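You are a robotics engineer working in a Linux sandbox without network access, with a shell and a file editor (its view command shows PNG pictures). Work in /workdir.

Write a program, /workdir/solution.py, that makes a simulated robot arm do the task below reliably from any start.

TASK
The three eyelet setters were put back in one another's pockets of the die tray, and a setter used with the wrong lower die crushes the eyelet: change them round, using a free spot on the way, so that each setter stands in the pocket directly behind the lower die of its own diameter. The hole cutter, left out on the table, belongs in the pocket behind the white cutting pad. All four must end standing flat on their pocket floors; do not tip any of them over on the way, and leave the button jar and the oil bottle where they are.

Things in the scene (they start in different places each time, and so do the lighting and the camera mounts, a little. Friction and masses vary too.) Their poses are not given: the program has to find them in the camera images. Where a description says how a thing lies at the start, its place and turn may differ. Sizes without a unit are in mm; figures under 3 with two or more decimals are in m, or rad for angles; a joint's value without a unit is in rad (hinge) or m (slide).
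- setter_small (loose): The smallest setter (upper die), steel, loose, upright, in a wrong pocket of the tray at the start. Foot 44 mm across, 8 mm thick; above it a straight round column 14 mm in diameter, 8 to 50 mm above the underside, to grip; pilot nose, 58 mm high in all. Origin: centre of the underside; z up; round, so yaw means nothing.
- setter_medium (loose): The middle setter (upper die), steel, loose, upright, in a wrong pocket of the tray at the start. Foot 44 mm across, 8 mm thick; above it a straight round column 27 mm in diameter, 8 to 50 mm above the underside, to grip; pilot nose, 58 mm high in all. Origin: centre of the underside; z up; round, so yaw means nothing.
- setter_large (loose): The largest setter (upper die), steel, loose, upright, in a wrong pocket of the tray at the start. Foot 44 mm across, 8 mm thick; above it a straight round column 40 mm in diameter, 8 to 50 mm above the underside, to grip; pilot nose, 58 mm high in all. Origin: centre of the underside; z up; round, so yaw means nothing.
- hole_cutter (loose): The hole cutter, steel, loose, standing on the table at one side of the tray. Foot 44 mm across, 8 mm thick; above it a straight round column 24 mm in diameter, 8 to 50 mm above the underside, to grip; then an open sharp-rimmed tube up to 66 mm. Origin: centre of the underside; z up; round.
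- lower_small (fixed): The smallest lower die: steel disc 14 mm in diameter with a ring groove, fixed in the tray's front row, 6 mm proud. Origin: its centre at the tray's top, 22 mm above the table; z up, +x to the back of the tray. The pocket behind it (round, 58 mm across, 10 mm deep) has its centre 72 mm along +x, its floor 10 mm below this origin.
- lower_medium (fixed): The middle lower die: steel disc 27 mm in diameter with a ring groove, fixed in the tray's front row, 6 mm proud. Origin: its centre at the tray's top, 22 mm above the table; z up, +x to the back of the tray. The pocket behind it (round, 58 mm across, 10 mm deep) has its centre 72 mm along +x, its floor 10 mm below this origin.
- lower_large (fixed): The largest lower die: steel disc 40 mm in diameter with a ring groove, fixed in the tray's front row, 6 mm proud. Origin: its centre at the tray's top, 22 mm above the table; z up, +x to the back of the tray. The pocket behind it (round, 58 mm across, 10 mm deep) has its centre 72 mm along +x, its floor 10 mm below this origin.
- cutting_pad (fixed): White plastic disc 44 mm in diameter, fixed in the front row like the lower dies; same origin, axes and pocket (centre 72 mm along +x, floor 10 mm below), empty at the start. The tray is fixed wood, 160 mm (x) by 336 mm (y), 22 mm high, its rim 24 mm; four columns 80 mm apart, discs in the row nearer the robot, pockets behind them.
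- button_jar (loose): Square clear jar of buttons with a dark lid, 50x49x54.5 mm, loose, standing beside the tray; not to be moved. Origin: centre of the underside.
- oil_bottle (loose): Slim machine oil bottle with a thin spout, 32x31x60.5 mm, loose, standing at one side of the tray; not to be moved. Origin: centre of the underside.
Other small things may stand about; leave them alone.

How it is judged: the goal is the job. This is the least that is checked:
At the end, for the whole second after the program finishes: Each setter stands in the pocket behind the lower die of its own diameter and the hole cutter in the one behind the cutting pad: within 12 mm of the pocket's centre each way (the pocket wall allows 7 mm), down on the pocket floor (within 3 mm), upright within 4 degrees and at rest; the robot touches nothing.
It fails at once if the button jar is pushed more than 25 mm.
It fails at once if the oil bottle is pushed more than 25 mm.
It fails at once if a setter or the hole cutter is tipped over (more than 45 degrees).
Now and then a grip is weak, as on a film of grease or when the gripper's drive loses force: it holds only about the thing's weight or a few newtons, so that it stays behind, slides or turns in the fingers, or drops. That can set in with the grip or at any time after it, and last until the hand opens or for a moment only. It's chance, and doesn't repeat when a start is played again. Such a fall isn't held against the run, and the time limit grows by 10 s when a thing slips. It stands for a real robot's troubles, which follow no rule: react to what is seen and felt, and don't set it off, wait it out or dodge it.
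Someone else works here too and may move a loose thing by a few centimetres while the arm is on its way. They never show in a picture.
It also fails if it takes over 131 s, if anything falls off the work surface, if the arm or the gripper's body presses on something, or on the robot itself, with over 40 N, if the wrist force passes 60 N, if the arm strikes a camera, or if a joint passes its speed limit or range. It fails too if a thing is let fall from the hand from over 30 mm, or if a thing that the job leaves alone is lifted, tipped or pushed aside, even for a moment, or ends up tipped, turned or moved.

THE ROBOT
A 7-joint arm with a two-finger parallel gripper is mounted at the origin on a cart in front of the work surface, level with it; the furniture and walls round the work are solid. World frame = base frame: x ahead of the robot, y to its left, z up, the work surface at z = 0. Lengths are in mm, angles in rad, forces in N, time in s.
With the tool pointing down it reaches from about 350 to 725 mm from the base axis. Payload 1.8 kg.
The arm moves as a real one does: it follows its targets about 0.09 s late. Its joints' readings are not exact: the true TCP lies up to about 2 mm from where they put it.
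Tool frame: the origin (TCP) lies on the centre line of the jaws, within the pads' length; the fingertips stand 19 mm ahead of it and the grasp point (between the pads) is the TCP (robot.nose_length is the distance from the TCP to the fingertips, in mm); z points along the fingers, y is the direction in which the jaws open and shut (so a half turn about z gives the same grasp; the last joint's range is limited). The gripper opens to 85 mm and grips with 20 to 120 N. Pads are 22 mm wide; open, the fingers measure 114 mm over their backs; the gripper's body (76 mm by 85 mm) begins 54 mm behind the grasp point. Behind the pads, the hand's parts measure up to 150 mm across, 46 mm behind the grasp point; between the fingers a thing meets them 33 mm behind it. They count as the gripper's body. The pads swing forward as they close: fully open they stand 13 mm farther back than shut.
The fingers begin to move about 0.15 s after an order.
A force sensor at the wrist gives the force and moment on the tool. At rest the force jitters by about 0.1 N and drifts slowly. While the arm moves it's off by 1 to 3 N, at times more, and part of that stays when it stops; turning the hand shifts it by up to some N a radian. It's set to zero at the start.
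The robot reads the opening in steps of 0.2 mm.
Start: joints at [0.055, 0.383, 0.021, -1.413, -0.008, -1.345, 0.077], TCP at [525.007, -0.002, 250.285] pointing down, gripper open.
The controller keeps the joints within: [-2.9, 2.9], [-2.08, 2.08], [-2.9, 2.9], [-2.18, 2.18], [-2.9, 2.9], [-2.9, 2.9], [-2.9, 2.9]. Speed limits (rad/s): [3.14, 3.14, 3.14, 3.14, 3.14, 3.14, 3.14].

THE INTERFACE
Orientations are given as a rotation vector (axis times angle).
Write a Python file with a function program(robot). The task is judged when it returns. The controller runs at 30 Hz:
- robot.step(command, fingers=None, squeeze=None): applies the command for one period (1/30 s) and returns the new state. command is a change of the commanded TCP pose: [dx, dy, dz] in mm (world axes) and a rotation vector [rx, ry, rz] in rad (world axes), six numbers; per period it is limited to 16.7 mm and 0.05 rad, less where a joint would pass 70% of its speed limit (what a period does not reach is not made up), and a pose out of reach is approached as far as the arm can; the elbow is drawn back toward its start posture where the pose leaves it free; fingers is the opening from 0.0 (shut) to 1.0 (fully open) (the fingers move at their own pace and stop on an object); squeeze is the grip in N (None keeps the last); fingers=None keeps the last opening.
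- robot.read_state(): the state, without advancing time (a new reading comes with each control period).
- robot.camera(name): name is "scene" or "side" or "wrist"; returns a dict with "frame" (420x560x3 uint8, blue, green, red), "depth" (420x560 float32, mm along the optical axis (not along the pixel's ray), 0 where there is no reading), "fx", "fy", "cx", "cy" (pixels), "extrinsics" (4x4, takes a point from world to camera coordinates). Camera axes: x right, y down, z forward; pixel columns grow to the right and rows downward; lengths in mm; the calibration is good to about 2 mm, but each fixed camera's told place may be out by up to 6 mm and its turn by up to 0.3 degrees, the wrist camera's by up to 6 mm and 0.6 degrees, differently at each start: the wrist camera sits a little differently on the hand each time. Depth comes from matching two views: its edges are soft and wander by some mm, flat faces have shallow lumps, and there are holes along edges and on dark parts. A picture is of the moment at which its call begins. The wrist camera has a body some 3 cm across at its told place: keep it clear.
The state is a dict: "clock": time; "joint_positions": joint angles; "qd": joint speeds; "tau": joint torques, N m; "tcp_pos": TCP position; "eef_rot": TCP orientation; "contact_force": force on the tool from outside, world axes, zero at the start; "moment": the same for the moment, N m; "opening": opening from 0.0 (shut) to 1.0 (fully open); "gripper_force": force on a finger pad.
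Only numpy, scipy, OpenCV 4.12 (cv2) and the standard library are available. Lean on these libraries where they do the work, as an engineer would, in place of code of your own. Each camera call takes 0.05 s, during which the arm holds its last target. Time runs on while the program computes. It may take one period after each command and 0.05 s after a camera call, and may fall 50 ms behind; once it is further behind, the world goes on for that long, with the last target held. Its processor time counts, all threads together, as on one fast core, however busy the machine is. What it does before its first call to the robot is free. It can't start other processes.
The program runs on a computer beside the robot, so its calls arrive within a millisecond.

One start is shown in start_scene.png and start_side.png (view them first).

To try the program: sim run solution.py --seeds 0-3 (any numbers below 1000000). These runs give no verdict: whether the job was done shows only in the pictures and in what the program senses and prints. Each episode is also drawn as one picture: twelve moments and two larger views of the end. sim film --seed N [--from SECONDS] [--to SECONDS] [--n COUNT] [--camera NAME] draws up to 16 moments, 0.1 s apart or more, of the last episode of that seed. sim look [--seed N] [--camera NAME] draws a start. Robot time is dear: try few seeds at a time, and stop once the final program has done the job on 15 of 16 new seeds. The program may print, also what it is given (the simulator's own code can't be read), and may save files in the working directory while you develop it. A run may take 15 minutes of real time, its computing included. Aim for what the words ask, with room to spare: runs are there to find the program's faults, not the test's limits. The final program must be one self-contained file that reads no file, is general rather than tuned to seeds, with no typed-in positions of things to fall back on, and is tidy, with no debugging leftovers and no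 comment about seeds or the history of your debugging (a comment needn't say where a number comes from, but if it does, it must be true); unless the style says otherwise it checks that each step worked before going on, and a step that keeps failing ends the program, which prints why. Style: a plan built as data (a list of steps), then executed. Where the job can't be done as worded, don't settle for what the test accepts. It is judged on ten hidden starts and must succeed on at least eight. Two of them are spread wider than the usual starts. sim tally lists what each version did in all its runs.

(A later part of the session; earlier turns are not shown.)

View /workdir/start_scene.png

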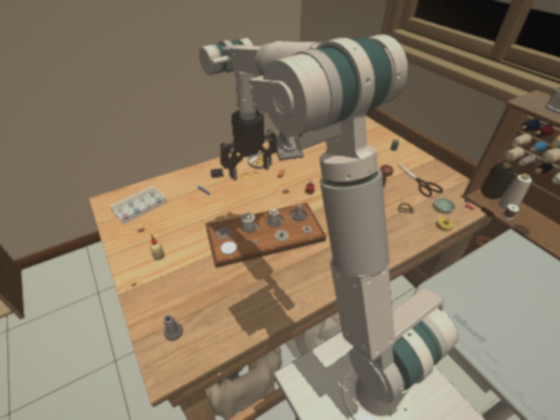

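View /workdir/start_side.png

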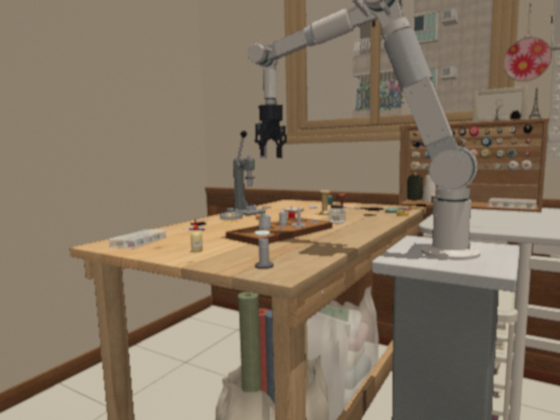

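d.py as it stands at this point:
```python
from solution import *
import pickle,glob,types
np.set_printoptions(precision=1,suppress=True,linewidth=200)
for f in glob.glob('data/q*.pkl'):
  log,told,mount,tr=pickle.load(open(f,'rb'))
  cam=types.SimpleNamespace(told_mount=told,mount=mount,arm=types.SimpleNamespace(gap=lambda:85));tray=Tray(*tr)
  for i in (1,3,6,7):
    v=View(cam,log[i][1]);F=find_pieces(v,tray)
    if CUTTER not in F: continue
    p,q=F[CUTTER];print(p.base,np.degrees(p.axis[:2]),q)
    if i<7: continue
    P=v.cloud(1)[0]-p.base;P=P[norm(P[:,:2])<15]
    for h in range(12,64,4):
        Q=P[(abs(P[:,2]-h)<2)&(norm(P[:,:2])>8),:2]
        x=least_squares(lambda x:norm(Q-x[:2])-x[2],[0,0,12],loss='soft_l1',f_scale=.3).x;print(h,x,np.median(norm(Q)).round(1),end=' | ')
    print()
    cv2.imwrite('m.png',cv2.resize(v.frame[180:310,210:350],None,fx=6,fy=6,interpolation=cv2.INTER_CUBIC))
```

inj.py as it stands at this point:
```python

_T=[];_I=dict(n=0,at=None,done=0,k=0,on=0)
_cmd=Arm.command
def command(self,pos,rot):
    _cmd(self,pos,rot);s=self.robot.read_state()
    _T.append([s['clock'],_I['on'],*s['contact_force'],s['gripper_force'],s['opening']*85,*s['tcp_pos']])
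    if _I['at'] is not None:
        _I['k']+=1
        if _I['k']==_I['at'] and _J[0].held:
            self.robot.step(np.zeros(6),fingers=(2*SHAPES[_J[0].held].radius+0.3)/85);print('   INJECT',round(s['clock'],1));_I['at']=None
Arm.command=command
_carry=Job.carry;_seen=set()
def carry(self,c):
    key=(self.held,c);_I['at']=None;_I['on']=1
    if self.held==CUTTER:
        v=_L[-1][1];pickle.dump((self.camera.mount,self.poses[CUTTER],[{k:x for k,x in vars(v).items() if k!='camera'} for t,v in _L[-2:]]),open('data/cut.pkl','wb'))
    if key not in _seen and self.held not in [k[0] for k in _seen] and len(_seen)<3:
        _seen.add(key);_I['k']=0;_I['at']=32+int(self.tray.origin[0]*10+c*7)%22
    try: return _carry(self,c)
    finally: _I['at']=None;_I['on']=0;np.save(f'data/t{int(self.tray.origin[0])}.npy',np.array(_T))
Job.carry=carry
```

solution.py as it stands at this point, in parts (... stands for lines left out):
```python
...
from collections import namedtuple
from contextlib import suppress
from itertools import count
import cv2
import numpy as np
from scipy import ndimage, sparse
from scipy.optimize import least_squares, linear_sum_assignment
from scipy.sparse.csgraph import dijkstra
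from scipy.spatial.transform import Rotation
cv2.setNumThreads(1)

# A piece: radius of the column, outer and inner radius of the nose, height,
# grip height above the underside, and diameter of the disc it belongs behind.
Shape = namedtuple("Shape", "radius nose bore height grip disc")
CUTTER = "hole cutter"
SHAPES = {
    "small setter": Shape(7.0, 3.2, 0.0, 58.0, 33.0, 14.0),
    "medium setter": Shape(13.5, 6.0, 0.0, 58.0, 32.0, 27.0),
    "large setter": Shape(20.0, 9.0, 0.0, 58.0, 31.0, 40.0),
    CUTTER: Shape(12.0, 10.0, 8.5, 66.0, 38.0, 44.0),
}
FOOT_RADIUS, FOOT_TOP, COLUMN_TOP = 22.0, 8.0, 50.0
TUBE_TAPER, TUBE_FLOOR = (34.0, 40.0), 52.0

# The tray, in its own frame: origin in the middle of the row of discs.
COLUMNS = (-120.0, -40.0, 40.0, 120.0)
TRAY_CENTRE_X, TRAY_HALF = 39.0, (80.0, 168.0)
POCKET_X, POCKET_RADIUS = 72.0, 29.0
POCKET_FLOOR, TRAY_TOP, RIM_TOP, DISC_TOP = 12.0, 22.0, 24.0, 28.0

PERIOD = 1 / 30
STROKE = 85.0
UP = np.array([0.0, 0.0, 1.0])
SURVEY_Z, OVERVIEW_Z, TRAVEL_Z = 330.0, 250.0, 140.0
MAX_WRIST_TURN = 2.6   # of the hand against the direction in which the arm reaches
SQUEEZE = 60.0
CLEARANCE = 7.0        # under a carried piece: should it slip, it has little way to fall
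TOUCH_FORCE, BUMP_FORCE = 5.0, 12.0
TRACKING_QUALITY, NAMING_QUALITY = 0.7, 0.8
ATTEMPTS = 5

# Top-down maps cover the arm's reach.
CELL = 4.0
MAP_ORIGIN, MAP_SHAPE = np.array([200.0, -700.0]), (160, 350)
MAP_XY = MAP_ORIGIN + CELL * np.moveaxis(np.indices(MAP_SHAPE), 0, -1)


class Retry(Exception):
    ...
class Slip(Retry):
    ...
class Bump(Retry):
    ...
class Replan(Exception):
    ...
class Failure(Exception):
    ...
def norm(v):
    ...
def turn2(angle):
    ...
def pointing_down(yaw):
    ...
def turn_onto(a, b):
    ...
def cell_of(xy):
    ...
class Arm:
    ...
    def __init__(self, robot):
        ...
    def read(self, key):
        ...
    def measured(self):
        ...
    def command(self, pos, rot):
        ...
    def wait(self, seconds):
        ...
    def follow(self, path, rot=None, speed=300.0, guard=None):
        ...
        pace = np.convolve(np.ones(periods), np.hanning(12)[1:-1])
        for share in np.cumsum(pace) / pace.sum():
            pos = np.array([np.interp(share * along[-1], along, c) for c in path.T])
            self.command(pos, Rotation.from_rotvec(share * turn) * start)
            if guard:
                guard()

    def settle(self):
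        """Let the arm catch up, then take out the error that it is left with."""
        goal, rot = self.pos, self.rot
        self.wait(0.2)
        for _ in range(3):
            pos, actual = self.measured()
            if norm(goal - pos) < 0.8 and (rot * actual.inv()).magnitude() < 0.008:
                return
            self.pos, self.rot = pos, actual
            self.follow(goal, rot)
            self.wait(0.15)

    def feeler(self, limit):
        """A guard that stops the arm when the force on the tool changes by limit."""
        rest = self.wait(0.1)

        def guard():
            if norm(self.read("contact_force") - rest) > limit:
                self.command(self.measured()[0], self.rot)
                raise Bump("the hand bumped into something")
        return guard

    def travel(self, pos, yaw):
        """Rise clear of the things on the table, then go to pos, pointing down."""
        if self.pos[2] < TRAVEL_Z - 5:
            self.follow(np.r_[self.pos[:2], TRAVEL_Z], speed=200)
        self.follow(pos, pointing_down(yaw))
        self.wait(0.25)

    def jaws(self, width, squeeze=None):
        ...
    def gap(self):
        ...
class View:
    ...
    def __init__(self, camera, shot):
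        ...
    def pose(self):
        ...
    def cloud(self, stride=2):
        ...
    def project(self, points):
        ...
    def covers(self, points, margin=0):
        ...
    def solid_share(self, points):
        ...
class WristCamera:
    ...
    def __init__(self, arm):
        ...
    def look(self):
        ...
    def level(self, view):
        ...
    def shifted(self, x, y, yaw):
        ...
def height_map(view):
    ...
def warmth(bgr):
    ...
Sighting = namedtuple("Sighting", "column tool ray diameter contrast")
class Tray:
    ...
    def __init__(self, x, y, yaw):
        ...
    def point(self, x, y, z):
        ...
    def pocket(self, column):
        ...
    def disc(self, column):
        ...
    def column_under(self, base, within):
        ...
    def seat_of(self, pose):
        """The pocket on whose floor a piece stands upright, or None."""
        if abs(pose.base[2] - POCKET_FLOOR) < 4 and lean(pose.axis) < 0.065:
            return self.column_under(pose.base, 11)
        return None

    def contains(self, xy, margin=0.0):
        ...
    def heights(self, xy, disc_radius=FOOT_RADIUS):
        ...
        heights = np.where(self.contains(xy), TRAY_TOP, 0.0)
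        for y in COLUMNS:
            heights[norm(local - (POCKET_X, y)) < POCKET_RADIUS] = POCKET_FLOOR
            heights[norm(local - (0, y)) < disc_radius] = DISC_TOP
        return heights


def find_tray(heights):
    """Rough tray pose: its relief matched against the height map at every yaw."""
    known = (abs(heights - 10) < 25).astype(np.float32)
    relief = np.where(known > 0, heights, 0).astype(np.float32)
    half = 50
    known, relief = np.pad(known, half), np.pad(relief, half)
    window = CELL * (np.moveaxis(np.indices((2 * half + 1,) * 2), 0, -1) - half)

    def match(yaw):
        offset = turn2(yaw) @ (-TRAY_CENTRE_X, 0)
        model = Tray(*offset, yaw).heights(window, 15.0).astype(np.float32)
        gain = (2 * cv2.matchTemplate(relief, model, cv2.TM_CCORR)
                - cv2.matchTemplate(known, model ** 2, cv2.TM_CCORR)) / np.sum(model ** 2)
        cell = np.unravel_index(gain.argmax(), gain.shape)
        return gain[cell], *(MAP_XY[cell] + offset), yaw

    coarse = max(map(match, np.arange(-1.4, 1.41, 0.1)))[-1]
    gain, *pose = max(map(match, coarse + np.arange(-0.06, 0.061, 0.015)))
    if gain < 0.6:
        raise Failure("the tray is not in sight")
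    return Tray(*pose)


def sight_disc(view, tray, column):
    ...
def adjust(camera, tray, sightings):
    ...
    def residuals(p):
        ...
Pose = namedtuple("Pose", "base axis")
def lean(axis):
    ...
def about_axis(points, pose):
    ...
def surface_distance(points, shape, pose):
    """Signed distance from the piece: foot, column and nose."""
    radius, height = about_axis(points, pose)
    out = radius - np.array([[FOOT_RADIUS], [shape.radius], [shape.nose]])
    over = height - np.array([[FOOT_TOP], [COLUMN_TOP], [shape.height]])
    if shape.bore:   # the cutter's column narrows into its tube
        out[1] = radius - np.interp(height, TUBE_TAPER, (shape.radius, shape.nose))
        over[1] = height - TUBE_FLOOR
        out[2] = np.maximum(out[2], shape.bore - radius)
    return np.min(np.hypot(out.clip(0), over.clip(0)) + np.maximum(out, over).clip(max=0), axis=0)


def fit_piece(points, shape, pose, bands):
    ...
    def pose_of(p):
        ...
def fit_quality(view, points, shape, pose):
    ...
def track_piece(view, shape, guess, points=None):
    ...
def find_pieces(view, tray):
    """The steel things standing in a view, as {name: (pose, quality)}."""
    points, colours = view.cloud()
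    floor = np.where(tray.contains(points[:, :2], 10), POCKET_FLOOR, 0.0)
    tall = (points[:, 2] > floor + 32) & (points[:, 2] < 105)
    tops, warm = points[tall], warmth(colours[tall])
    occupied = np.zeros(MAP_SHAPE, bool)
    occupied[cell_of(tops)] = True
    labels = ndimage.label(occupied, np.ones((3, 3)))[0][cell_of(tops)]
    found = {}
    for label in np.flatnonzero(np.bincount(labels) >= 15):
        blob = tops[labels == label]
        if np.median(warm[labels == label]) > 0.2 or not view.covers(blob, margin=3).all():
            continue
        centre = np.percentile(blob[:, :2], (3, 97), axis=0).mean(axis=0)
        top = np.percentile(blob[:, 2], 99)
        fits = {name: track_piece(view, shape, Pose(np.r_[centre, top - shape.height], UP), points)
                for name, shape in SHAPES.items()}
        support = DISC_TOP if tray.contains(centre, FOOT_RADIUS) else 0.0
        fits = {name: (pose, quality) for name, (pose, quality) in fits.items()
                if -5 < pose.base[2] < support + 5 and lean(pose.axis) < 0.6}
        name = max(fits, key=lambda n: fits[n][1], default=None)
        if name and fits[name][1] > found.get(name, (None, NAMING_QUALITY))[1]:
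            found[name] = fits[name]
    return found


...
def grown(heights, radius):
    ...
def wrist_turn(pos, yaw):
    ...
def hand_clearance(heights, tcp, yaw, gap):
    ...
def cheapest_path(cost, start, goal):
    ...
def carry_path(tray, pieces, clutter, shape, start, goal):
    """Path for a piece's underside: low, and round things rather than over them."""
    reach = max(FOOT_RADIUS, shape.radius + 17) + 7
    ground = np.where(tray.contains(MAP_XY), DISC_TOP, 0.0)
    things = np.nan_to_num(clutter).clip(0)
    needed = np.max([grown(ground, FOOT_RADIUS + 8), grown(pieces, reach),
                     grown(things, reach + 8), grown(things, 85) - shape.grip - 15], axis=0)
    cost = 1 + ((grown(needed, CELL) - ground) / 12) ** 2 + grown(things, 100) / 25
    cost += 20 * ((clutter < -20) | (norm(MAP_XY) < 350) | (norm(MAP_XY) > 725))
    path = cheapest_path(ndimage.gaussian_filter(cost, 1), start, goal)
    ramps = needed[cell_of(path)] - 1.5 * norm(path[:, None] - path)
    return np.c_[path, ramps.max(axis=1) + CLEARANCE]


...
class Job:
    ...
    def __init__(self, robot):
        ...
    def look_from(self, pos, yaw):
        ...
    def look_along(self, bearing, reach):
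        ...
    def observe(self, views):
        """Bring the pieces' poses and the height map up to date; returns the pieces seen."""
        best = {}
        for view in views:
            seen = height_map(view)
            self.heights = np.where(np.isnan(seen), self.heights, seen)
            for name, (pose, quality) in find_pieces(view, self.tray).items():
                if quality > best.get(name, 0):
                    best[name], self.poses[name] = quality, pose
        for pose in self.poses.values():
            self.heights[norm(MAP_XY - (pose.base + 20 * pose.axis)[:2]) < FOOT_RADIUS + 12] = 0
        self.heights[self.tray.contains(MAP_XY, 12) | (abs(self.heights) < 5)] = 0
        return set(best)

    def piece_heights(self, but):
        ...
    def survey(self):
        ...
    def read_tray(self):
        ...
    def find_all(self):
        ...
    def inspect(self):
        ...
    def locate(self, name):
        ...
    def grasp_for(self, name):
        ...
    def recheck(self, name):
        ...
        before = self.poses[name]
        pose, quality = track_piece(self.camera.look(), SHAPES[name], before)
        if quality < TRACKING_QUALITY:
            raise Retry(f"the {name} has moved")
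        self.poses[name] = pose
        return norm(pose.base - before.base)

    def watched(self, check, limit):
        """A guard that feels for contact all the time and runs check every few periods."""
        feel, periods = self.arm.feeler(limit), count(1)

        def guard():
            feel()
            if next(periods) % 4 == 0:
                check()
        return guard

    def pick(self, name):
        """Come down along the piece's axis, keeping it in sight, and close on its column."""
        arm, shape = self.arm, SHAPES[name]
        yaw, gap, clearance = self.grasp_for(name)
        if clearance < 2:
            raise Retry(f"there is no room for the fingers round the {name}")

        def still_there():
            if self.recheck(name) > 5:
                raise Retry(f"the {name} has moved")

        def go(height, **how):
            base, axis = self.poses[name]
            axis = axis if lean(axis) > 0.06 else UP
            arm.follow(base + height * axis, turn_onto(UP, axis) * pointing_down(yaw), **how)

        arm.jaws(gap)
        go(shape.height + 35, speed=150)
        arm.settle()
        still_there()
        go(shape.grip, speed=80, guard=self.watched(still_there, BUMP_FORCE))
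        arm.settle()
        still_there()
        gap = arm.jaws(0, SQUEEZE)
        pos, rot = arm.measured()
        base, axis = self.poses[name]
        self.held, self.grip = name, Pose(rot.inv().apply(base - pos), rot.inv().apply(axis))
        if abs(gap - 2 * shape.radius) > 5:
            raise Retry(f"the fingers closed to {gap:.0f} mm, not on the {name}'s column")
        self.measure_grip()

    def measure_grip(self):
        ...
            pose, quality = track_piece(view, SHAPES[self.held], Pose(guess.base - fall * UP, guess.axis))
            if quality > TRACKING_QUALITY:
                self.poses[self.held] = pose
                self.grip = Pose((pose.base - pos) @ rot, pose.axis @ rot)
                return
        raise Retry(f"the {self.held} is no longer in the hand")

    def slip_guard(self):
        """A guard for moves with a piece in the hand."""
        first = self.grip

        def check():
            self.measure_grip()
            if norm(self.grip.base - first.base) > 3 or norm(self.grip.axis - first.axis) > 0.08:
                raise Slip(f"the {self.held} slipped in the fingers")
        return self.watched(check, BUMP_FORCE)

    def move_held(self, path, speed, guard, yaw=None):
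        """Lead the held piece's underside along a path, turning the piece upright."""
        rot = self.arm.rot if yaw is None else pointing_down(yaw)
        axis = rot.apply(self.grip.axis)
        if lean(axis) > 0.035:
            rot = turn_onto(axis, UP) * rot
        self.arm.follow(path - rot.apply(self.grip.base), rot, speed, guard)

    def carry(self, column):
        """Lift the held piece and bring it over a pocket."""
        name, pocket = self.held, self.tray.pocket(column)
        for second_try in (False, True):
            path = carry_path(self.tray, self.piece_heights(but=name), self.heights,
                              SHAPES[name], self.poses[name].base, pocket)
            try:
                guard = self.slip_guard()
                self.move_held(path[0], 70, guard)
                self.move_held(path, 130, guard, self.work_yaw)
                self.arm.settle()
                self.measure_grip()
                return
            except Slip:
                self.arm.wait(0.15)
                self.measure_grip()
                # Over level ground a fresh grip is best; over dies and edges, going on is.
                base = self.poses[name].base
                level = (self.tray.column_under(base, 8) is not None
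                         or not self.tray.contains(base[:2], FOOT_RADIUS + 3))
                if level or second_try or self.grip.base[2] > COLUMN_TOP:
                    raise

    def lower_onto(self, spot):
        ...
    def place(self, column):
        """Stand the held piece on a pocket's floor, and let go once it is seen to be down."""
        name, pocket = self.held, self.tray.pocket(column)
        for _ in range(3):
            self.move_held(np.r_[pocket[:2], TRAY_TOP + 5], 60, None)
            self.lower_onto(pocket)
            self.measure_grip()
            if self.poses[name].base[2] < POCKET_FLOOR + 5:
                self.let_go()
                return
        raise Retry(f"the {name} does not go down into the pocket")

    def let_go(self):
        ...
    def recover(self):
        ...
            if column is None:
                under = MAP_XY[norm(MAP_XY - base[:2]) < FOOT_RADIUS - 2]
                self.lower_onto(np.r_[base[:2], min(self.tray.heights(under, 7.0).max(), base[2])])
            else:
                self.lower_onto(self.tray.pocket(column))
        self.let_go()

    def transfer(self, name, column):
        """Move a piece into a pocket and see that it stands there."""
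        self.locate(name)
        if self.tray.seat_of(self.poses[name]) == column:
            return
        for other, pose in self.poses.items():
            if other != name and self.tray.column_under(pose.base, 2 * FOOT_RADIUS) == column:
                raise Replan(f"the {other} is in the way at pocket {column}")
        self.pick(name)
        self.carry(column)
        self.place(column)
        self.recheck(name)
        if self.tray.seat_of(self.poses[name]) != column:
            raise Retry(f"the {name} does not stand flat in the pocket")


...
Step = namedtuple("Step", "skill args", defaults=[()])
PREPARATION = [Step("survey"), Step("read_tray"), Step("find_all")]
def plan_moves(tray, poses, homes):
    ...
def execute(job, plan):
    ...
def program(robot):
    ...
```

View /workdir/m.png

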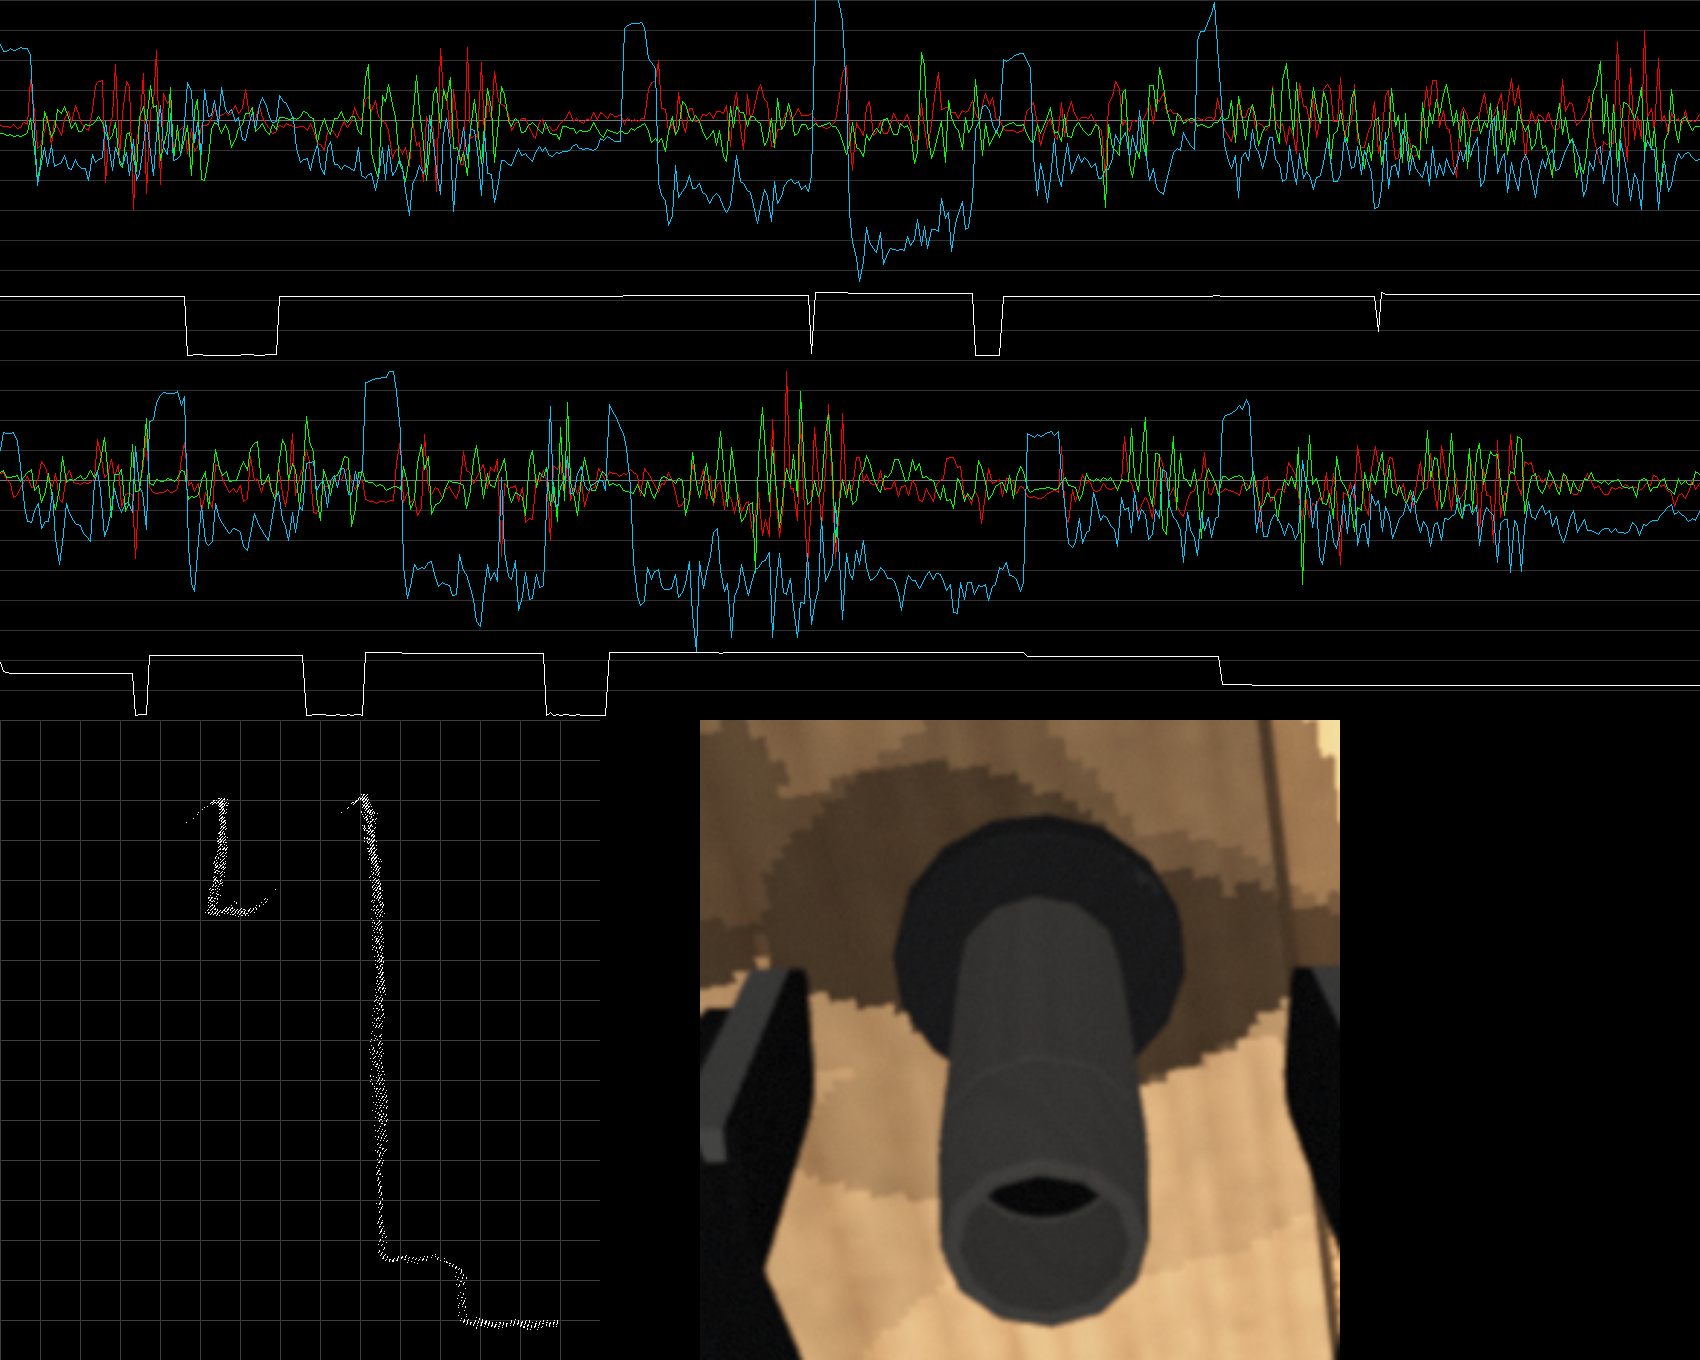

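```bash
cd /workdir; python3 -c "
import numpy as np
np.set_printoptions(precision=1,suppress=True,linewidth=200)
T=np.load('data/t567.npy')
for a,b in ((52.9,57.3),(81.3,85)):
  k=(T[:,0]>a)&(T[:,0]<b);print(T[k][::3][:,[0,7,8,9]].T)
"
```

```text
[[ 53.   53.   53.2  53.4  53.5  53.6  53.8  53.9  54.   54.1  54.2  54.3  54.4  54.5  54.6  54.7  54.8  54.9  55.   55.1  55.2  55.3  55.4  55.5  55.6  55.8  55.9  56.   56.   56.1  56.2  56.4
   56.5  56.5  56.6  56.8  56.9  57.   57.   57.1]
 [594.9 598.4 608.2 620.2 634.4 641.4 652.5 657.8 656.6 656.7 656.2 656.4 657.2 657.6 658.  657.9 656.6 655.8 654.8 655.1 656.6 657.4 658.4 659.4 659.3 659.5 660.2 660.6 660.  659.4 659.2 658.9
  658.7 658.6 658.6 658.6 658.6 658.6 658.6 658.6]
 [168.3 175.  185.6 196.6 201.9 199.7 197.  195.3 197.9 198.3 199.2 198.1 195.3 193.5 191.9 192.4 196.3 199.3 202.3 201.5 198.  195.3 192.5 189.2 189.5 190.8 192.  192.6 192.6 192.7 192.6 192.5
  192.5 192.5 192.4 192.4 192.4 192.4 192.4 192.4]
 [ 64.4  64.6  65.   64.7  64.1  64.7  64.7  64.8  64.5  64.8  64.7  64.8  65.1  65.2  65.1  65.1  64.9  64.9  64.9  64.8  65.1  65.   65.1  65.1  65.   63.7  61.1  59.3  58.3  57.9  57.4  55.9
   53.8  51.5  49.3  47.2  45.   42.9  41.8  41.8]]
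[[ 81.3  81.5  81.6  81.8  81.8  82.   82.   82.2  82.2  82.3  82.5  82.5  82.7  82.8  82.8  83.   83.   83.2  83.2  83.3]
 [609.6 614.  624.5 630.9 631.1 630.5 629.6 629.8 630.6 631.1 631.4 631.6 631.6 631.6 631.6 631.7 631.7 631.6 631.6 631.4]
 [ 59.2  52.2  39.3  33.5  36.3  37.8  38.6  38.5  36.7  35.4  34.5  33.8  33.7  34.1  34.6  34.9  35.6  36.5  37.8  38.5]
 [ 72.   72.3  72.4  72.1  72.   72.1  72.1  72.1  72.2  72.2  72.2  72.2  72.2  72.1  72.1  72.1  72.1  72.1  72.   72. ]]
```

```bash
cd /workdir; python3 - <<'E'
s=open('solution.py').read()
def rep(a,b):
    global s
    assert a in s,a
    s=s.replace(a,b)
def between(a,b,new):
    global s
    i=s.index(a);j=s.index(b,i);s=s[:i]+new+s[j:]
between("    if shape.bore:   #","        out[2] = np.max","    if shape.bore:\n")
rep("TUBE_TAPER, TUBE_FLOOR = (34.0, 40.0), 52.0\n","")
rep("Shape(12.0, 10.0, 8.5,","Shape(12.0, 11.2, 8.3,")
between("    def settle(self):","    def feeler",'''    def settle(self):
        """Wait for the arm to stop swaying, and trim away any error it comes to rest with."""
        goal, rot = self.pos, self.rot
        trail = [self.measured()[0]]
        for _ in range(16):
            self.wait(0.1)
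            pos, actual = self.measured()
            trail.append(pos)
            if len(trail) > 2 and norm(goal - trail[-2:]).max() < 1.3:
                return
            if len(trail) > 3 and norm(pos - trail[-4:]).max() < 0.5:
                self.pos = goal + TRIM_GAIN * (pos - goal)
                self.rot = Rotation.from_rotvec(TRIM_GAIN * (actual * rot.inv()).as_rotvec()) * rot
                self.follow(goal, rot)
                trail = [self.measured()[0]]

''')
rep("SQUEEZE = 60.0\n","TRIM_GAIN = 0.7\nSQUEEZE, WEAK_SQUEEZE = 60.0, 20.0\n")
between("    def watched(self","    def pick",'''    def watched(self, check, every, alarm=None):
        """A guard that feels for contact, and runs check every so many periods or on an alarm."""
        feel, since = self.arm.feeler(BUMP_FORCE), 0

        def guard():
            nonlocal since
            feel()
            since += 1
            if (alarm and alarm() and since > 1) or since >= every:
                since = 0
                check()
        return guard

''')
rep("self.watched(still_there, BUMP_FORCE)","self.watched(still_there, 9)")
between("    def slip_guard","    def move_held",'''    def slip_guard(self):
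        """A guard for carrying: looks at the piece often, and at once if the grip feels lighter."""
        first, lift, squeeze = self.grip, [], []

        def alarm():
            lift.append(self.arm.read("contact_force")[2])
            squeeze.append(self.arm.read("gripper_force"))
            return (np.mean(lift[-2:]) > np.median(lift[-12:]) + 1.3
                    or squeeze[-1] < max(squeeze[-4:]) - 10)

        def check():
            self.measure_grip()
            if norm(self.grip.base - first.base) > 3 or norm(self.grip.axis - first.axis) > 0.08:
                raise Slip(f"the {self.held} slipped in the fingers")
        return self.watched(check, 6, alarm)

''')
rep("self.move_held(path, 130,","self.move_held(path, 110,")
rep('''                if level or second_try or self.grip.base[2] > COLUMN_TOP:
''','''                firm = (self.arm.read("gripper_force") > WEAK_SQUEEZE
                        and self.grip.base[2] < COLUMN_TOP and abs(self.grip.base[0]) < 10)
                if level or second_try or not firm:
''')
between("        for _ in range(3):\n            self.move_held(np.r_[pocket","    def transfer",'''        tries = count(1)
        while self.poses[name].base[2] > POCKET_FLOOR + 5:
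            if next(tries) > 2:
                raise Retry(f"the {name} does not go down into the pocket")
            self.move_held(np.r_[pocket[:2], TRAY_TOP + 5], 60, self.arm.feeler(BUMP_FORCE))
            self.lower_onto(pocket)
            self.measure_grip()
        self.let_go()

    def let_go(self):
        """Open a little, unless the fingers are empty, and draw them off along their length."""
        arm, shape = self.arm, SHAPES[self.held]
        if arm.gap() > 2:
            arm.jaws(max(2 * shape.radius, arm.gap()) + 12)
        self.held = self.grip = None
        arm.follow(arm.pos - 50 * arm.rot.apply(UP), speed=120)

    def recover(self):
        """After a failed attempt, put down whatever is still in the hand."""
        if self.held is None:
            return
        self.arm.wait(0.1)
        with suppress(Retry):
            self.measure_grip()
            base = self.poses[self.held].base
            if self.arm.gap() > 2 * SHAPES[self.held].radius - 5:
                spot = self.tray.resting_place(base)
                with suppress(Bump):
                    self.move_held(np.r_[spot[:2], base[2]], 40, self.arm.feeler(BUMP_FORCE))
                here = self.arm.pos + self.arm.rot.apply(self.grip.base)
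                self.lower_onto(np.r_[here[:2], min(spot[2], here[2])])
        self.let_go()

''')
rep('''

def find_tray''','''
    def resting_place(self, base):
        """A spot near base on which a piece can stand, off the edges of pockets and tray."""
        column = self.column_under(base, POCKET_RADIUS + 3)
        if column is not None:
            return self.pocket(column)
        local = (base[:2] - self.origin) @ turn2(self.yaw) - (TRAY_CENTRE_X, 0)
        beyond = abs(local) - TRAY_HALF
        if beyond.max() < 5:
            local = np.sign(local) * np.minimum(abs(local), np.subtract(TRAY_HALF, 8))
        else:
            side = beyond.argmax()
            local[side] += np.sign(local[side]) * max(FOOT_RADIUS + 5 - beyond[side], 0)
        xy = self.point(local[0] + TRAY_CENTRE_X, local[1], 0)[:2]
        return np.r_[xy, self.heights(MAP_XY[norm(MAP_XY - xy) < FOOT_RADIUS - 2], 7.0).max()]


def find_tray''')
open('solution.py','w').write(s)
E
cat > f.py <<'E'
from solution import *
import pickle,types,sys,solution;sys.modules["program"]=solution
mount,p,vs=pickle.load(open('data/cut.pkl','rb'))
for d in vs:
    v=View.__new__(View);v.__dict__.update(d);v.camera=types.SimpleNamespace(mount=mount)
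    r,q=track_piece(v,SHAPES[CUTTER],p);print(r.base,np.degrees(lean(r.axis)),q)
E
python3 f.py; python3 d.py | grep -v '|'
cat > inj.py <<'E'

_I=dict(at=None,k=0)
_cmd=Arm.command
def command(self,pos,rot):
    _cmd(self,pos,rot)
    if _I['at'] and _J[0].held:
        j=_J[0];l=(pos[:2]-j.tray.origin)@turn2(j.tray.yaw)
        if _I['at']=='weak' and (j.tray.contains(pos[:2],22) if j.held==CUTTER else l[0]<55 or abs(l[1]%80-40)>15):
            self.robot.step(np.zeros(6),fingers=(2*SHAPES[j.held].radius-0.25)/85);print('   INJECT',self.read('clock'));_I['at']=None
Arm.command=command
_carry=Job.carry;_seen=set()
def carry(self,c):
    _I['at']=None;n=self.held
    if n not in _seen and n!='medium setter':
        _seen.add(n)
        if self.tray.origin[0]<500:
            col=self.homes['small setter' if n!='small setter' else 'medium setter'];r=7 if n!='small setter' else 13.5
            goal=self.tray.point(-2,COLUMNS[col]+r+4,22)
            path=carry_path(self.tray,self.piece_heights(n),self.heights,SHAPES[n],self.poses[n].base,goal)
            self.move_held(path[0],70,None);self.move_held(path,150,None,self.work_yaw);self.arm.settle();raise Slip('FORCED onto die edge')
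        _I['at']='weak'
    try: return _carry(self,c)
    finally: _I['at']=None
Job.carry=carry
E
cat solution.py wrap.py inj.py > dev.py; time sim run dev.py --seeds 6-7
```

```text
[ 4.90065911e+02  2.39082062e+02 -4.40728966e-01] 0.11323960795922579 0.9977324263038548
[490.6544829  238.68528088  -0.53538798] 0.22769656046312123 1.0
[427.4 370.5  -2.5] [ 0.3 -0.2] 0.9912280701754386
[428.3 369.5   1.9] [-0.1  1. ] 0.9857954545454546
[427.1 371.1   1.9] [ 3.2 -1.8] 0.9852216748768473
[ 544.9 -369.4    2.6] [-2.4 -1.9] 0.9583333333333333
[ 545.5 -371.6   -0.4] [0.1 0.5] 0.9857142857142858
[ 546.5 -370.9   -0.7] [-0.9 -0.3] 0.9885807504078303
seed 6: ran (106.48 s, 3.28 s of it while the program computed)
  peaks (forces smoothed over 0.04 s; joint_speed as a share of its limit): {'wrist_N': 6.85, 'joint_speed': 0.41}
  printed:
      0.1 s  survey
      5.5 s  read_tray
      8.9 s  find_all
            9.8 find_all tray [429.  -66.8] -0.08 cam [-0.4 -1.9  5.6] [1, 3, 2, 0] cutter [407.3 267.9  -4.1]
      9.8 s  transfer small setter 0
            17.5 pick q1.00 at (3, ([-1.2,  1.1, -0.1])) lean 0.6 grip [-0.8 -0.8 33. ] [0.6 0.2] gap 11.5 gf 59 F [-0.2 -0.4  2.1]
     19.2 s    attempt 1: FORCED onto die edge
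            21.9 recover q1.00 at [437.2  69.1  35.4] lean 0.6
            27.4 pick q1.00 at [437.6  72.8  26. ] lean 12.2 grip [-0.5 -0.5 33. ] [ 0.1 -0.1] gap 11.5 gf 58 F [ 0.3 -0.4  1.1]
            32.1 carry q1.00 at (0, ([ 0. , -0.1, 22.9])) lean 0.3 grip [-0.7 -0.6 32.9] [ 0.3 -0. ] gap 11.5 gf 58 F [-0.3 -0.2 -1.2]
            35.1 place q1.00 at (0, ([-0.2, -0.8, -0.1])) lean 0.1
     35.2 s  transfer medium setter 3
            40.8 pick q1.00 at (2, ([-2.3,  3.7, -0.3])) lean 0.2 grip [-0.5 -0.6 32.2] [ 0.1 -0.1] gap 24.6 gf 60 F [-0.2 -0.2  2.6]
            43.3 carry q1.00 at (3, ([ 0.2, -0.3, 23. ])) lean 0.4 grip [-0.6 -0.5 32.2] [ 0.3 -0.2] gap 24.6 gf 59 F [-0.2 -0.3 -2.3]
            46.3 place q1.00 at (3, ([ 0. , -0.7, -0.2])) lean 0.1
     46.3 s  transfer large setter 2
            51.9 pick q1.00 at (1, ([ 1.6, -1.4, -0.3])) lean 0.0 grip [-0.6 -0.7 31.3] [0. 0.] gap 37.7 gf 62 F [-0.3  0.1  4.8]
     53.7 s    attempt 1: FORCED onto die edge
            56.4 recover q1.00 at [424.8 -95.6  35.3] lean 0.2
            61.8 pick q1.00 at [424.3 -84.9  24.8] lean 9.4 grip [-0.7 -0.6 31.1] [-0.1 -0.2] gap 37.7 gf 61 F [-0.1 -0.1  2.2]
            64.3 carry q1.00 at (2, ([ 0.1, -1.2, 22.8])) lean 0.6 grip [-0.4 -0.4 31.2] [-0.4 -0.5] gap 37.7 gf 61 F [-0.1 -0.4 -4.1]
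            67.4 place q1.00 at (2, ([ 0.2, -0.4, -0.3])) lean 0.1
     67.4 s  transfer small setter 1
            72.6 pick q1.00 at (0, ([ 0.2, -0.9, -0.1])) lean 0.4 grip [-0.2 -0.3 32.9] [ 0.3 -0.2] gap 11.5 gf 59 F [-0.  -0.1  2.2]
            75.1 carry q1.00 at (1, ([-0.1, -0.6, 23.1])) lean 0.2 grip [-0.2 -0.3 32.9] [ 0.2 -0.2] gap 11.5 gf 58 F [ 0.1 -0.3 -1.3]
            78.2 place q1.00 at (1, ([ 0.1, -0.5, -0.1])) lean 0.6
     78.2 s  transfer hole cutter 0
            84.4 pick q1.00 at [406.7 270.7  -0.3] lean 0.3 grip [-1.2 -0.4 38.2] [ 0.1 -0.3] gap 21.7 gf 59 F [ 0.  -0.5  2.4]
     88.1 s    attempt 1: FORCED onto die edge
            90.8 recover q1.00 at [424.6 -95.7  35.1] lean 0.3
            96.1 pick q0.99 at [423.9 -87.   25. ] lean 10.2 grip [-0.8 -0.5 38.4] [ 0.5 -0.2] gap 21.7 gf 59 F [ 0.1 -0.1  2.2]
            99.1 carry q1.00 at (0, ([ 0.6, -0.5, 22.8])) lean 0.5 grip [-0.8 -0.7 38.5] [0.5 0.1] gap 21.7 gf 59 F [-0.2 -0.3 -1.4]
            102.1 place q1.00 at (0, ([-0.3, -0.6, -0.2])) lean 0.4
    102.1 s  inspect
            105.2 inspect[([-0.1, -0.7, -0. ]), ([ 1.2, -1.4,  0.2]), ([-0.3, -0.4, -0.1]), ([ 0.7, -0.2,  0.5])]
    Done: all four pieces are seen standing in their own pockets.
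    pictures 133 real 274
seed 7: ran (114.35 s, 3.43 s of it while the program computed)
  peaks (forces smoothed over 0.04 s; joint_speed as a share of its limit): {'wrist_N': 7.0, 'joint_speed': 0.37}
  printed:
      0.1 s  survey
      5.4 s  read_tray
      9.4 s  find_all
            10.2 find_all tray [567.3  89.1] -0.16 cam [0.3 5.  3.1] [0, 2, 3, 1] cutter [490.  239.    1.1]
     10.2 s  transfer small setter 1
            17.6 pick q1.00 at (2, ([ 1.5, -4.1, -0.3])) lean 0.3 grip [ 0.8  0.6 33.4] [0.3 0.2] gap 11.5 gf 59 F [-0.2 -0.1 -0.1]
       INJECT 18.9333
            19.4 carry q1.00 at [642.4  86.1  21.6] lean 0.4 grip [ 4.6  1.  47.8] [0.  0.5] gap 13.9 gf 0 F [ 0.1  0.7 -0.1]
     19.4 s    attempt 1: the small setter slipped in the fingers
            23.1 recover q1.00 at [641.9  86.5  21.7] lean 0.3
            28.2 pick q0.99 at [641.3  86.9  21.6] lean 0.3 grip [ 0.9  0.4 33.5] [-0.2  0.3] gap 11.5 gf 59 F [-0.4 -0.1  1.5]
            30.2 carry q1.00 at (1, ([-0.2,  1. , 23.1])) lean 0.3 grip [ 0.7  0.3 33.5] [0.2 0.2] gap 11.5 gf 58 F [-0.4  0.3 -1.3]
            33.3 place q1.00 at (1, ([ 0.9, -0.9, -0.3])) lean 0.4
     33.3 s  transfer medium setter 2
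            38.8 pick q1.00 at (3, ([ 1.9,  2.8, -0.2])) lean 0.1 grip [ 0.9  0.7 32.6] [-0.   0.2] gap 24.6 gf 60 F [0.1 0.1 1.9]
            41.5 carry q1.00 at (2, ([ 0.6, -0.4, 23.5])) lean 0.2 grip [ 1.1  0.7 32.7] [-0.2  0.2] gap 24.6 gf 59 F [-0.4  0.3 -2.2]
            44.6 place q1.00 at (2, ([ 0.3, -0.5, -0.4])) lean 0.2
     44.6 s  transfer large setter 3
            50.2 pick q1.00 at (0, ([ 0.8, -2.4, -0.5])) lean 0.1 grip [ 0.6  1.  31.7] [-0.2  0.1] gap 37.5 gf 62 F [-0.5 -0.3  3.2]
       INJECT 51.7417
            52.2 carry q1.00 at [587.9 -21.   21.5] lean 0.1 grip [-8.3  1.1 46.5] [-0.1  0.3] gap 39.7 gf 0 F [ 0.  -0.4 -0.3]
     52.2 s    attempt 1: the large setter slipped in the fingers
            54.8 recover q1.00 at [587.7 -20.5  21.5] lean 0.3
            59.6 pick q1.00 at [588.1 -21.1  21.4] lean 0.2 grip [ 0.7  0.8 31.7] [ 0.  -0.1] gap 37.5 gf 63 F [-0.4  0.2  4.3]
            64.2 carry q1.00 at (3, ([ 0. ,  0.9, 23. ])) lean 0.2 grip [ 0.7  1.  31.9] [-0.  -0.1] gap 37.5 gf 62 F [-0.   0.3 -3.6]
            67.3 place q1.00 at (3, ([ 0.3, -0.2, -0.3])) lean 0.4
     67.3 s  transfer small setter 0
            72.5 pick q1.00 at (1, ([ 1.9, -1.2, -0.3])) lean 0.4 grip [ 0.5  0.6 33.5] [0.4 0.2] gap 11.5 gf 59 F [-0.5 -0.2  1.3]
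            73.4 carry q1.00 at (1, ([ 0.2, -1.4, -0.3])) lean 0.4 grip [ 1.2  0.6 47.9] [0.1 0.1] gap 12.7 gf 6 F [-0.6  0.1 -0.8]
     73.4 s    attempt 1: the small setter slipped in the fingers
            76.0 recover q1.00 at (1, ([ 0.6, -1.6, -0.2])) lean 0.5
            80.8 pick q1.00 at (1, ([ 1. , -1.1, -0.3])) lean 0.3 grip [ 0.8  0.5 33.5] [0.2 0. ] gap 11.5 gf 59 F [-0.2 -0.   1.3]
            83.5 carry q1.00 at (0, ([ 0.4,  1. , 23.4])) lean 0.4 grip [ 0.5  0.6 33.5] [0.4 0.4] gap 11.5 gf 58 F [-0.1 -0.7 -1.5]
            86.6 place q1.00 at (0, ([ 0.4, -0.8, -0.3])) lean 0.2
     86.7 s  transfer hole cutter 1
            92.5 pick q0.99 at [490.4 238.9  -0.6] lean 0.2 grip [ 1.3  0.6 38.9] [-0.   0.3] gap 21.7 gf 59 F [0.1 0.1 1.7]
       INJECT 94.3083
            96.3 carry q1.00 at [592.1  70.2  36. ] lean 3.4 grip [-1.8  1.1 39. ] [ 3.4 -0.2] gap 23.6 gf 1 F [ 0.6  0.2 -0.8]
     96.3 s    attempt 1: the hole cutter slipped in the fingers
            99.4 recover q1.00 at [591.5  79.   35.2] lean 1.6
            104.5 pick q0.99 at [589.7  71.8  24.7] lean 9.5 grip [ 2.1  0.5 38.5] [-1.6  0.4] gap 21.7 gf 59 F [ 0.2 -0.2  1. ]
            107.0 carry q1.00 at (1, ([ 0.1,  0.3, 23.1])) lean 1.6 grip [ 1.9  0.6 38.4] [-1.4  0.5] gap 21.7 gf 59 F [-0.2 -0.6 -1.5]
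            110.0 place q1.00 at (1, ([ 0. , -0.6,  0. ])) lean 1.4
    110.0 s  inspect
            113.0 inspect[([-0.1, -1.1, -0.4]), ([ 0.5, -0.9, -0.3]), ([-0.2, -0.4, -0.1]), ([ 1.4, -0.8,  0.7])]
    Done: all four pieces are seen standing in their own pockets.
    pictures 168 real 344
seed 6 drawn, picture: /workdir/pics/film_15_6.png
seed 7 drawn, picture: /workdir/pics/film_15_7.png
2 run

real	6m0.121s
user	0m0.033s
sys	0m0.004s
```

```bash
cd /workdir; python3 - <<'E'
s=open('solution.py').read()
def rep(a,b):
    global s
    assert a in s,a
    s=s.replace(a,b)
rep("    if shape.bore:\n","    if shape.bore:\n        over[1] = height - TUBE_FLOOR\n")
rep("COLUMN_TOP = 22.0, 8.0, 50.0\n","COLUMN_TOP, TUBE_FLOOR = 22.0, 8.0, 50.0, 51.7\n")
rep("-5 < pose.base[2] < support + 5","-8 < pose.base[2] < support + 7")
rep("lean(pose.axis) < 0.065","lean(pose.axis) < 0.1")
rep('''        """The pocket on whose floor a piece stands upright, or None."""''','''        """The pocket on whose floor a piece stands, or None; one caught on the edge leans 0.2."""''')
rep("        best = {}\n","        best, known = {}, dict(self.poses)\n")
rep('''                if quality > best.get(name, 0):
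''','''                plausible = name not in known or norm(pose.base - known[name].base) < MAX_SHIFT
                if plausible and quality > best.get(name, 0):
''')
rep("ATTEMPTS = 5\n","MAX_SHIFT = 120.0      # a match further from where a piece was last seen is some other thing\nATTEMPTS = 5\n")
rep('''        """Rise clear of the things on the table, then go to pos, pointing down."""
''','''        """Rise clear of the things on the table, then go as near to pos as the arm reaches."""
        pos = np.array(pos, float)
        pos[:2] *= min(1.0, (FAR_REACH - 0.45 * (pos[2] - TRAVEL_Z)) / norm(pos[:2]))
''')
rep("MAX_WRIST_TURN = 2.6","NEAR_REACH, FAR_REACH = 350.0, 725.0\nMAX_WRIST_TURN = 2.6")
rep("(norm(MAP_XY) < 350) | (norm(MAP_XY) > 725)","(norm(MAP_XY) < NEAR_REACH) | (norm(MAP_XY) > FAR_REACH)")
open('solution.py','w').write(s)
E
python3 f.py; python3 d.py | grep -v '|'; sed -n '/^# -* skills/,$p' solution.py | sed -n '95,290p'; sim run solution.py --seeds 100-103
```

```text
[490.05075186 239.10791108  -0.6851662 ] 0.2098825005007191 1.0
[490.623977   238.86492617  -0.66122504] 0.2689060140975269 1.0
[427.4 370.5  -2.8] [ 0.3 -0.1] 0.9912280701754386
[428.3 369.8   0.8] [-0.1  0.6] 0.9915730337078652
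[428.  370.3   0.8] [0.3 0.6] 0.9967213114754099
[ 544.7 -369.3    0.4] [-2.  -1.9] 0.9488831615120275
[ 545.8 -371.4   -0.8] [-0.1  0.1] 0.9914529914529915
[ 546.  -370.8   -1.2] [-0.3 -0.5] 0.99185667752443
        seen = self.observe([self.look_from(self.tray.point(POCKET_X, 0, OVERVIEW_Z), self.work_yaw)])
        for name in SHAPES:
            if name not in seen or self.tray.seat_of(self.poses[name]) != self.homes[name]:
                self.locate(name)

    def locate(self, name):
        """Go over the place where a piece was last seen and find it again."""
        x, y, _ = self.poses[name].base
        yaw = self.grasp_for(name)[0]
        for z in (TRAVEL_Z, OVERVIEW_Z):
            if name in self.observe([self.look_from((x, y, z), yaw)]):
                return
        raise Retry(f"the {name} is not standing where it was")

    # Gripping

    def grasp_for(self, name):
        """Yaw, opening and clearance of the grasp that keeps the hand clear of other things."""
        shape, pose = SHAPES[name], self.poses[name]
        tcp = pose.base + shape.grip * pose.axis
        heights = np.fmax(self.heights, self.piece_heights(but=name))
        grasps = []
        for turn in np.arange(-6, 7) * np.pi / 12:
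            yaw = self.work_yaw + turn
            if wrist_turn(tcp, yaw) < MAX_WRIST_TURN:
                for play in (20, 8):
                    gap = 2 * (shape.radius + play)
                    clearance = hand_clearance(heights, tcp, yaw, gap)
                    grasps.append((min(clearance, 20) - 4 * abs(turn) + play / 4, yaw, gap, clearance))
        return max(grasps)[1:]

    def recheck(self, name):
        """Measure a standing piece again from close by; returns how far off it was."""
        before = self.poses[name]
        pose, quality = track_piece(self.camera.look(), SHAPES[name], before)
        if quality < TRACKING_QUALITY:
            raise Retry(f"the {name} has moved")
        self.poses[name] = pose
        return norm(pose.base - before.base)

    def watched(self, check, every, alarm=None):
        """A guard that feels for contact, and runs check every so many periods or on an alarm."""
        feel, since = self.arm.feeler(BUMP_FORCE), 0

        def guard():
            nonlocal since
            feel()
            since += 1
            if (alarm and alarm() and since > 1) or since >= every:
                since = 0
                check()
        return guard

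    def pick(self, name):
        """Come down along the piece's axis, keeping it in sight, and close on its column."""
        arm, shape = self.arm, SHAPES[name]
        yaw, gap, clearance = self.grasp_for(name)
        if clearance < 2:
            raise Retry(f"there is no room for the fingers round the {name}")

        def still_there():
            if self.recheck(name) > 5:
                raise Retry(f"the {name} has moved")

        def go(height, **how):
            base, axis = self.poses[name]
            axis = axis if lean(axis) > 0.06 else UP
            arm.follow(base + height * axis, turn_onto(UP, axis) * pointing_down(yaw), **how)

        arm.jaws(gap)
        go(shape.height + 35, speed=150)
        arm.settle()
        still_there()
        go(shape.grip, speed=80, guard=self.watched(still_there, 9))
        arm.settle()
        still_there()
        gap = arm.jaws(0, SQUEEZE)
        pos, rot = arm.measured()
        base, axis = self.poses[name]
        self.held, self.grip = name, Pose(rot.inv().apply(base - pos), rot.inv().apply(axis))
        if abs(gap - 2 * shape.radius) > 5:
            raise Retry(f"the fingers closed to {gap:.0f} mm, not on the {name}'s column")
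        self.measure_grip()

    def measure_grip(self):
        """See how the piece sits in the fingers."""
        view = self.camera.look()
        rot, pos = view.tool[:3, :3], view.tool[:3, 3]
        guess = Pose(rot @ self.grip.base + pos, rot @ self.grip.axis)
        for fall in (0, 15, 30):
            pose, quality = track_piece(view, SHAPES[self.held], Pose(guess.base - fall * UP, guess.axis))
            if quality > TRACKING_QUALITY:
                self.poses[self.held] = pose
                self.grip = Pose((pose.base - pos) @ rot, pose.axis @ rot)
                return
        raise Retry(f"the {self.held} is no longer in the hand")

    def slip_guard(self):
        """A guard for carrying: looks at the piece often, and at once if the grip feels lighter."""
        first, lift, squeeze = self.grip, [], []

        def alarm():
            lift.append(self.arm.read("contact_force")[2])
            squeeze.append(self.arm.read("gripper_force"))
            return (np.mean(lift[-2:]) > np.median(lift[-12:]) + 1.3
                    or squeeze[-1] < max(squeeze[-4:]) - 10)

        def check():
            self.measure_grip()
            if norm(self.grip.base - first.base) > 3 or norm(self.grip.axis - first.axis) > 0.08:
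                raise Slip(f"the {self.held} slipped in the fingers")
        return self.watched(check, 6, alarm)

    def move_held(self, path, speed, guard, yaw=None):
        """Lead the held piece's underside along a path, turning the piece upright."""
        rot = self.arm.rot if yaw is None else pointing_down(yaw)
        axis = rot.apply(self.grip.axis)
        if lean(axis) > 0.035:
            rot = turn_onto(axis, UP) * rot
        self.arm.follow(path - rot.apply(self.grip.base), rot, speed, guard)

    def carry(self, column):
        """Lift the held piece and bring it over a pocket."""
        name, pocket = self.held, self.tray.pocket(column)
        for second_try in (False, True):
            path = carry_path(self.tray, self.piece_heights(but=name), self.heights,
                              SHAPES[name], self.poses[name].base, pocket)
            try:
                guard = self.slip_guard()
                self.move_held(path[0], 70, guard)
                self.move_held(path, 110, guard, self.work_yaw)
                self.arm.settle()
                self.measure_grip()
                return
            except Slip:
                self.arm.wait(0.15)
                self.measure_grip()
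                # Over level ground a fresh grip is best; over dies and edges, going on is.
                base = self.poses[name].base
                level = (self.tray.column_under(base, 8) is not None
                         or not self.tray.contains(base[:2], FOOT_RADIUS + 3))
                firm = (self.arm.read("gripper_force") > WEAK_SQUEEZE
                        and self.grip.base[2] < COLUMN_TOP and abs(self.grip.base[0]) < 10)
                if level or second_try or not firm:
                    raise

    def lower_onto(self, spot):
        """Lower the held piece until it is felt to touch, at most 5 mm past spot."""
        try:
            self.arm.follow(spot - 5 * UP - self.arm.rot.apply(self.grip.base), speed=22,
                            guard=self.arm.feeler(TOUCH_FORCE))
        except Bump:
            pass
        self.arm.wait(0.15)

    def place(self, column):
        """Stand the held piece on a pocket's floor, and let go once it is seen to be down."""
        name, pocket = self.held, self.tray.pocket(column)
        tries = count(1)
        while self.poses[name].base[2] > POCKET_FLOOR + 5:
            if next(tries) > 2:
                raise Retry(f"the {name} does not go down into the pocket")
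            self.move_held(np.r_[pocket[:2], TRAY_TOP + 5], 60, self.arm.feeler(BUMP_FORCE))
            self.lower_onto(pocket)
            self.measure_grip()
        self.let_go()

    def let_go(self):
        """Open a little, unless the fingers are empty, and draw them off along their length."""
        arm, shape = self.arm, SHAPES[self.held]
        if arm.gap() > 2:
            arm.jaws(max(2 * shape.radius, arm.gap()) + 12)
        self.held = self.grip = None
        arm.follow(arm.pos - 50 * arm.rot.apply(UP), speed=120)

    def recover(self):
        """After a failed attempt, put down whatever is still in the hand."""
        if self.held is None:
            return
        self.arm.wait(0.1)
        with suppress(Retry):
            self.measure_grip()
            base = self.poses[self.held].base
            if self.arm.gap() > 2 * SHAPES[self.held].radius - 5:
                spot = self.tray.resting_place(base)
                with suppress(Bump):
                    self.move_held(np.r_[spot[:2], base[2]], 40, self.arm.feeler(BUMP_FORCE))
                here = self.arm.pos + self.arm.rot.apply(self.grip.base)
                self.lower_onto(np.r_[here[:2], min(spot[2], here[2])])
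        self.let_go()

    def transfer(self, name, column):
        """Move a piece into a pocket and see that it stands there."""
        self.locate(name)
        if self.tray.seat_of(self.poses[name]) == column:
            return
seed 100: ran (78.09 s, 2.33 s of it while the program computed)
  peaks (forces smoothed over 0.04 s; joint_speed as a share of its limit): {'wrist_N': 7.0, 'joint_speed': 0.38}
  printed:
      0.1 s  survey
      5.4 s  read_tray
      8.9 s  find_all
      9.7 s  transfer medium setter 1
     22.4 s  transfer large setter 0
     35.2 s  transfer small setter 2
     46.3 s  transfer medium setter 3
     59.0 s  transfer hole cutter 1
     75.0 s  inspect
    Done: all four pieces are seen standing in their own pockets.
seed 101: ran (79.19 s, 2.51 s of it while the program computed)
  peaks (forces smoothed over 0.04 s; joint_speed as a share of its limit): {'wrist_N': 7.31, 'joint_speed': 0.38}
  printed:
      0.1 s  survey
      5.4 s  read_tray
      9.3 s  find_all
     10.4 s  transfer small setter 3
     25.3 s  transfer medium setter 0
     36.6 s  transfer large setter 1
     47.9 s  transfer small setter 2
     58.7 s  transfer hole cutter 3
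     74.7 s  inspect
    Done: all four pieces are seen standing in their own pockets.
seed 102: ran (79.21 s, 2.34 s of it while the program computed)
  peaks (forces smoothed over 0.04 s; joint_speed as a share of its limit): {'wrist_N': 5.75, 'joint_speed': 0.38}; upsets: ['hole_cutter was moved 26 mm at 60.9 s']
  printed:
      0.1 s  survey
      5.4 s  read_tray
      9.3 s  find_all
     10.2 s  transfer medium setter 1
     22.5 s  transfer large setter 0
     36.7 s  transfer small setter 3
     47.6 s  transfer medium setter 2
     59.2 s  transfer hole cutter 1
     76.2 s  inspect
    Done: all four pieces are seen standing in their own pockets.
seed 103: ran (79.54 s, 2.14 s of it while the program computed)
  peaks (forces smoothed over 0.04 s; joint_speed as a share of its limit): {'wrist_N': 6.04, 'joint_speed': 0.36}; upsets: ['hole_cutter was moved 18 mm at 60.2 s']
  printed:
      0.1 s  survey
      5.4 s  read_tray
      9.0 s  find_all
      9.7 s  transfer small setter 0
     22.8 s  transfer medium setter 1
     33.9 s  transfer large setter 2
     45.2 s  transfer small setter 3
     59.2 s  transfer hole cutter 0
     76.3 s  inspect
    Done: all four pieces are seen standing in their own pockets.
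seed 100 drawn, picture: /workdir/pics/film_19_100.png
seed 101 drawn, picture: /workdir/pics/film_19_101.png
seed 102 drawn, picture: /workdir/pics/film_19_102.png
seed 103 drawn, picture: /workdir/pics/film_19_103.png
4 run
```

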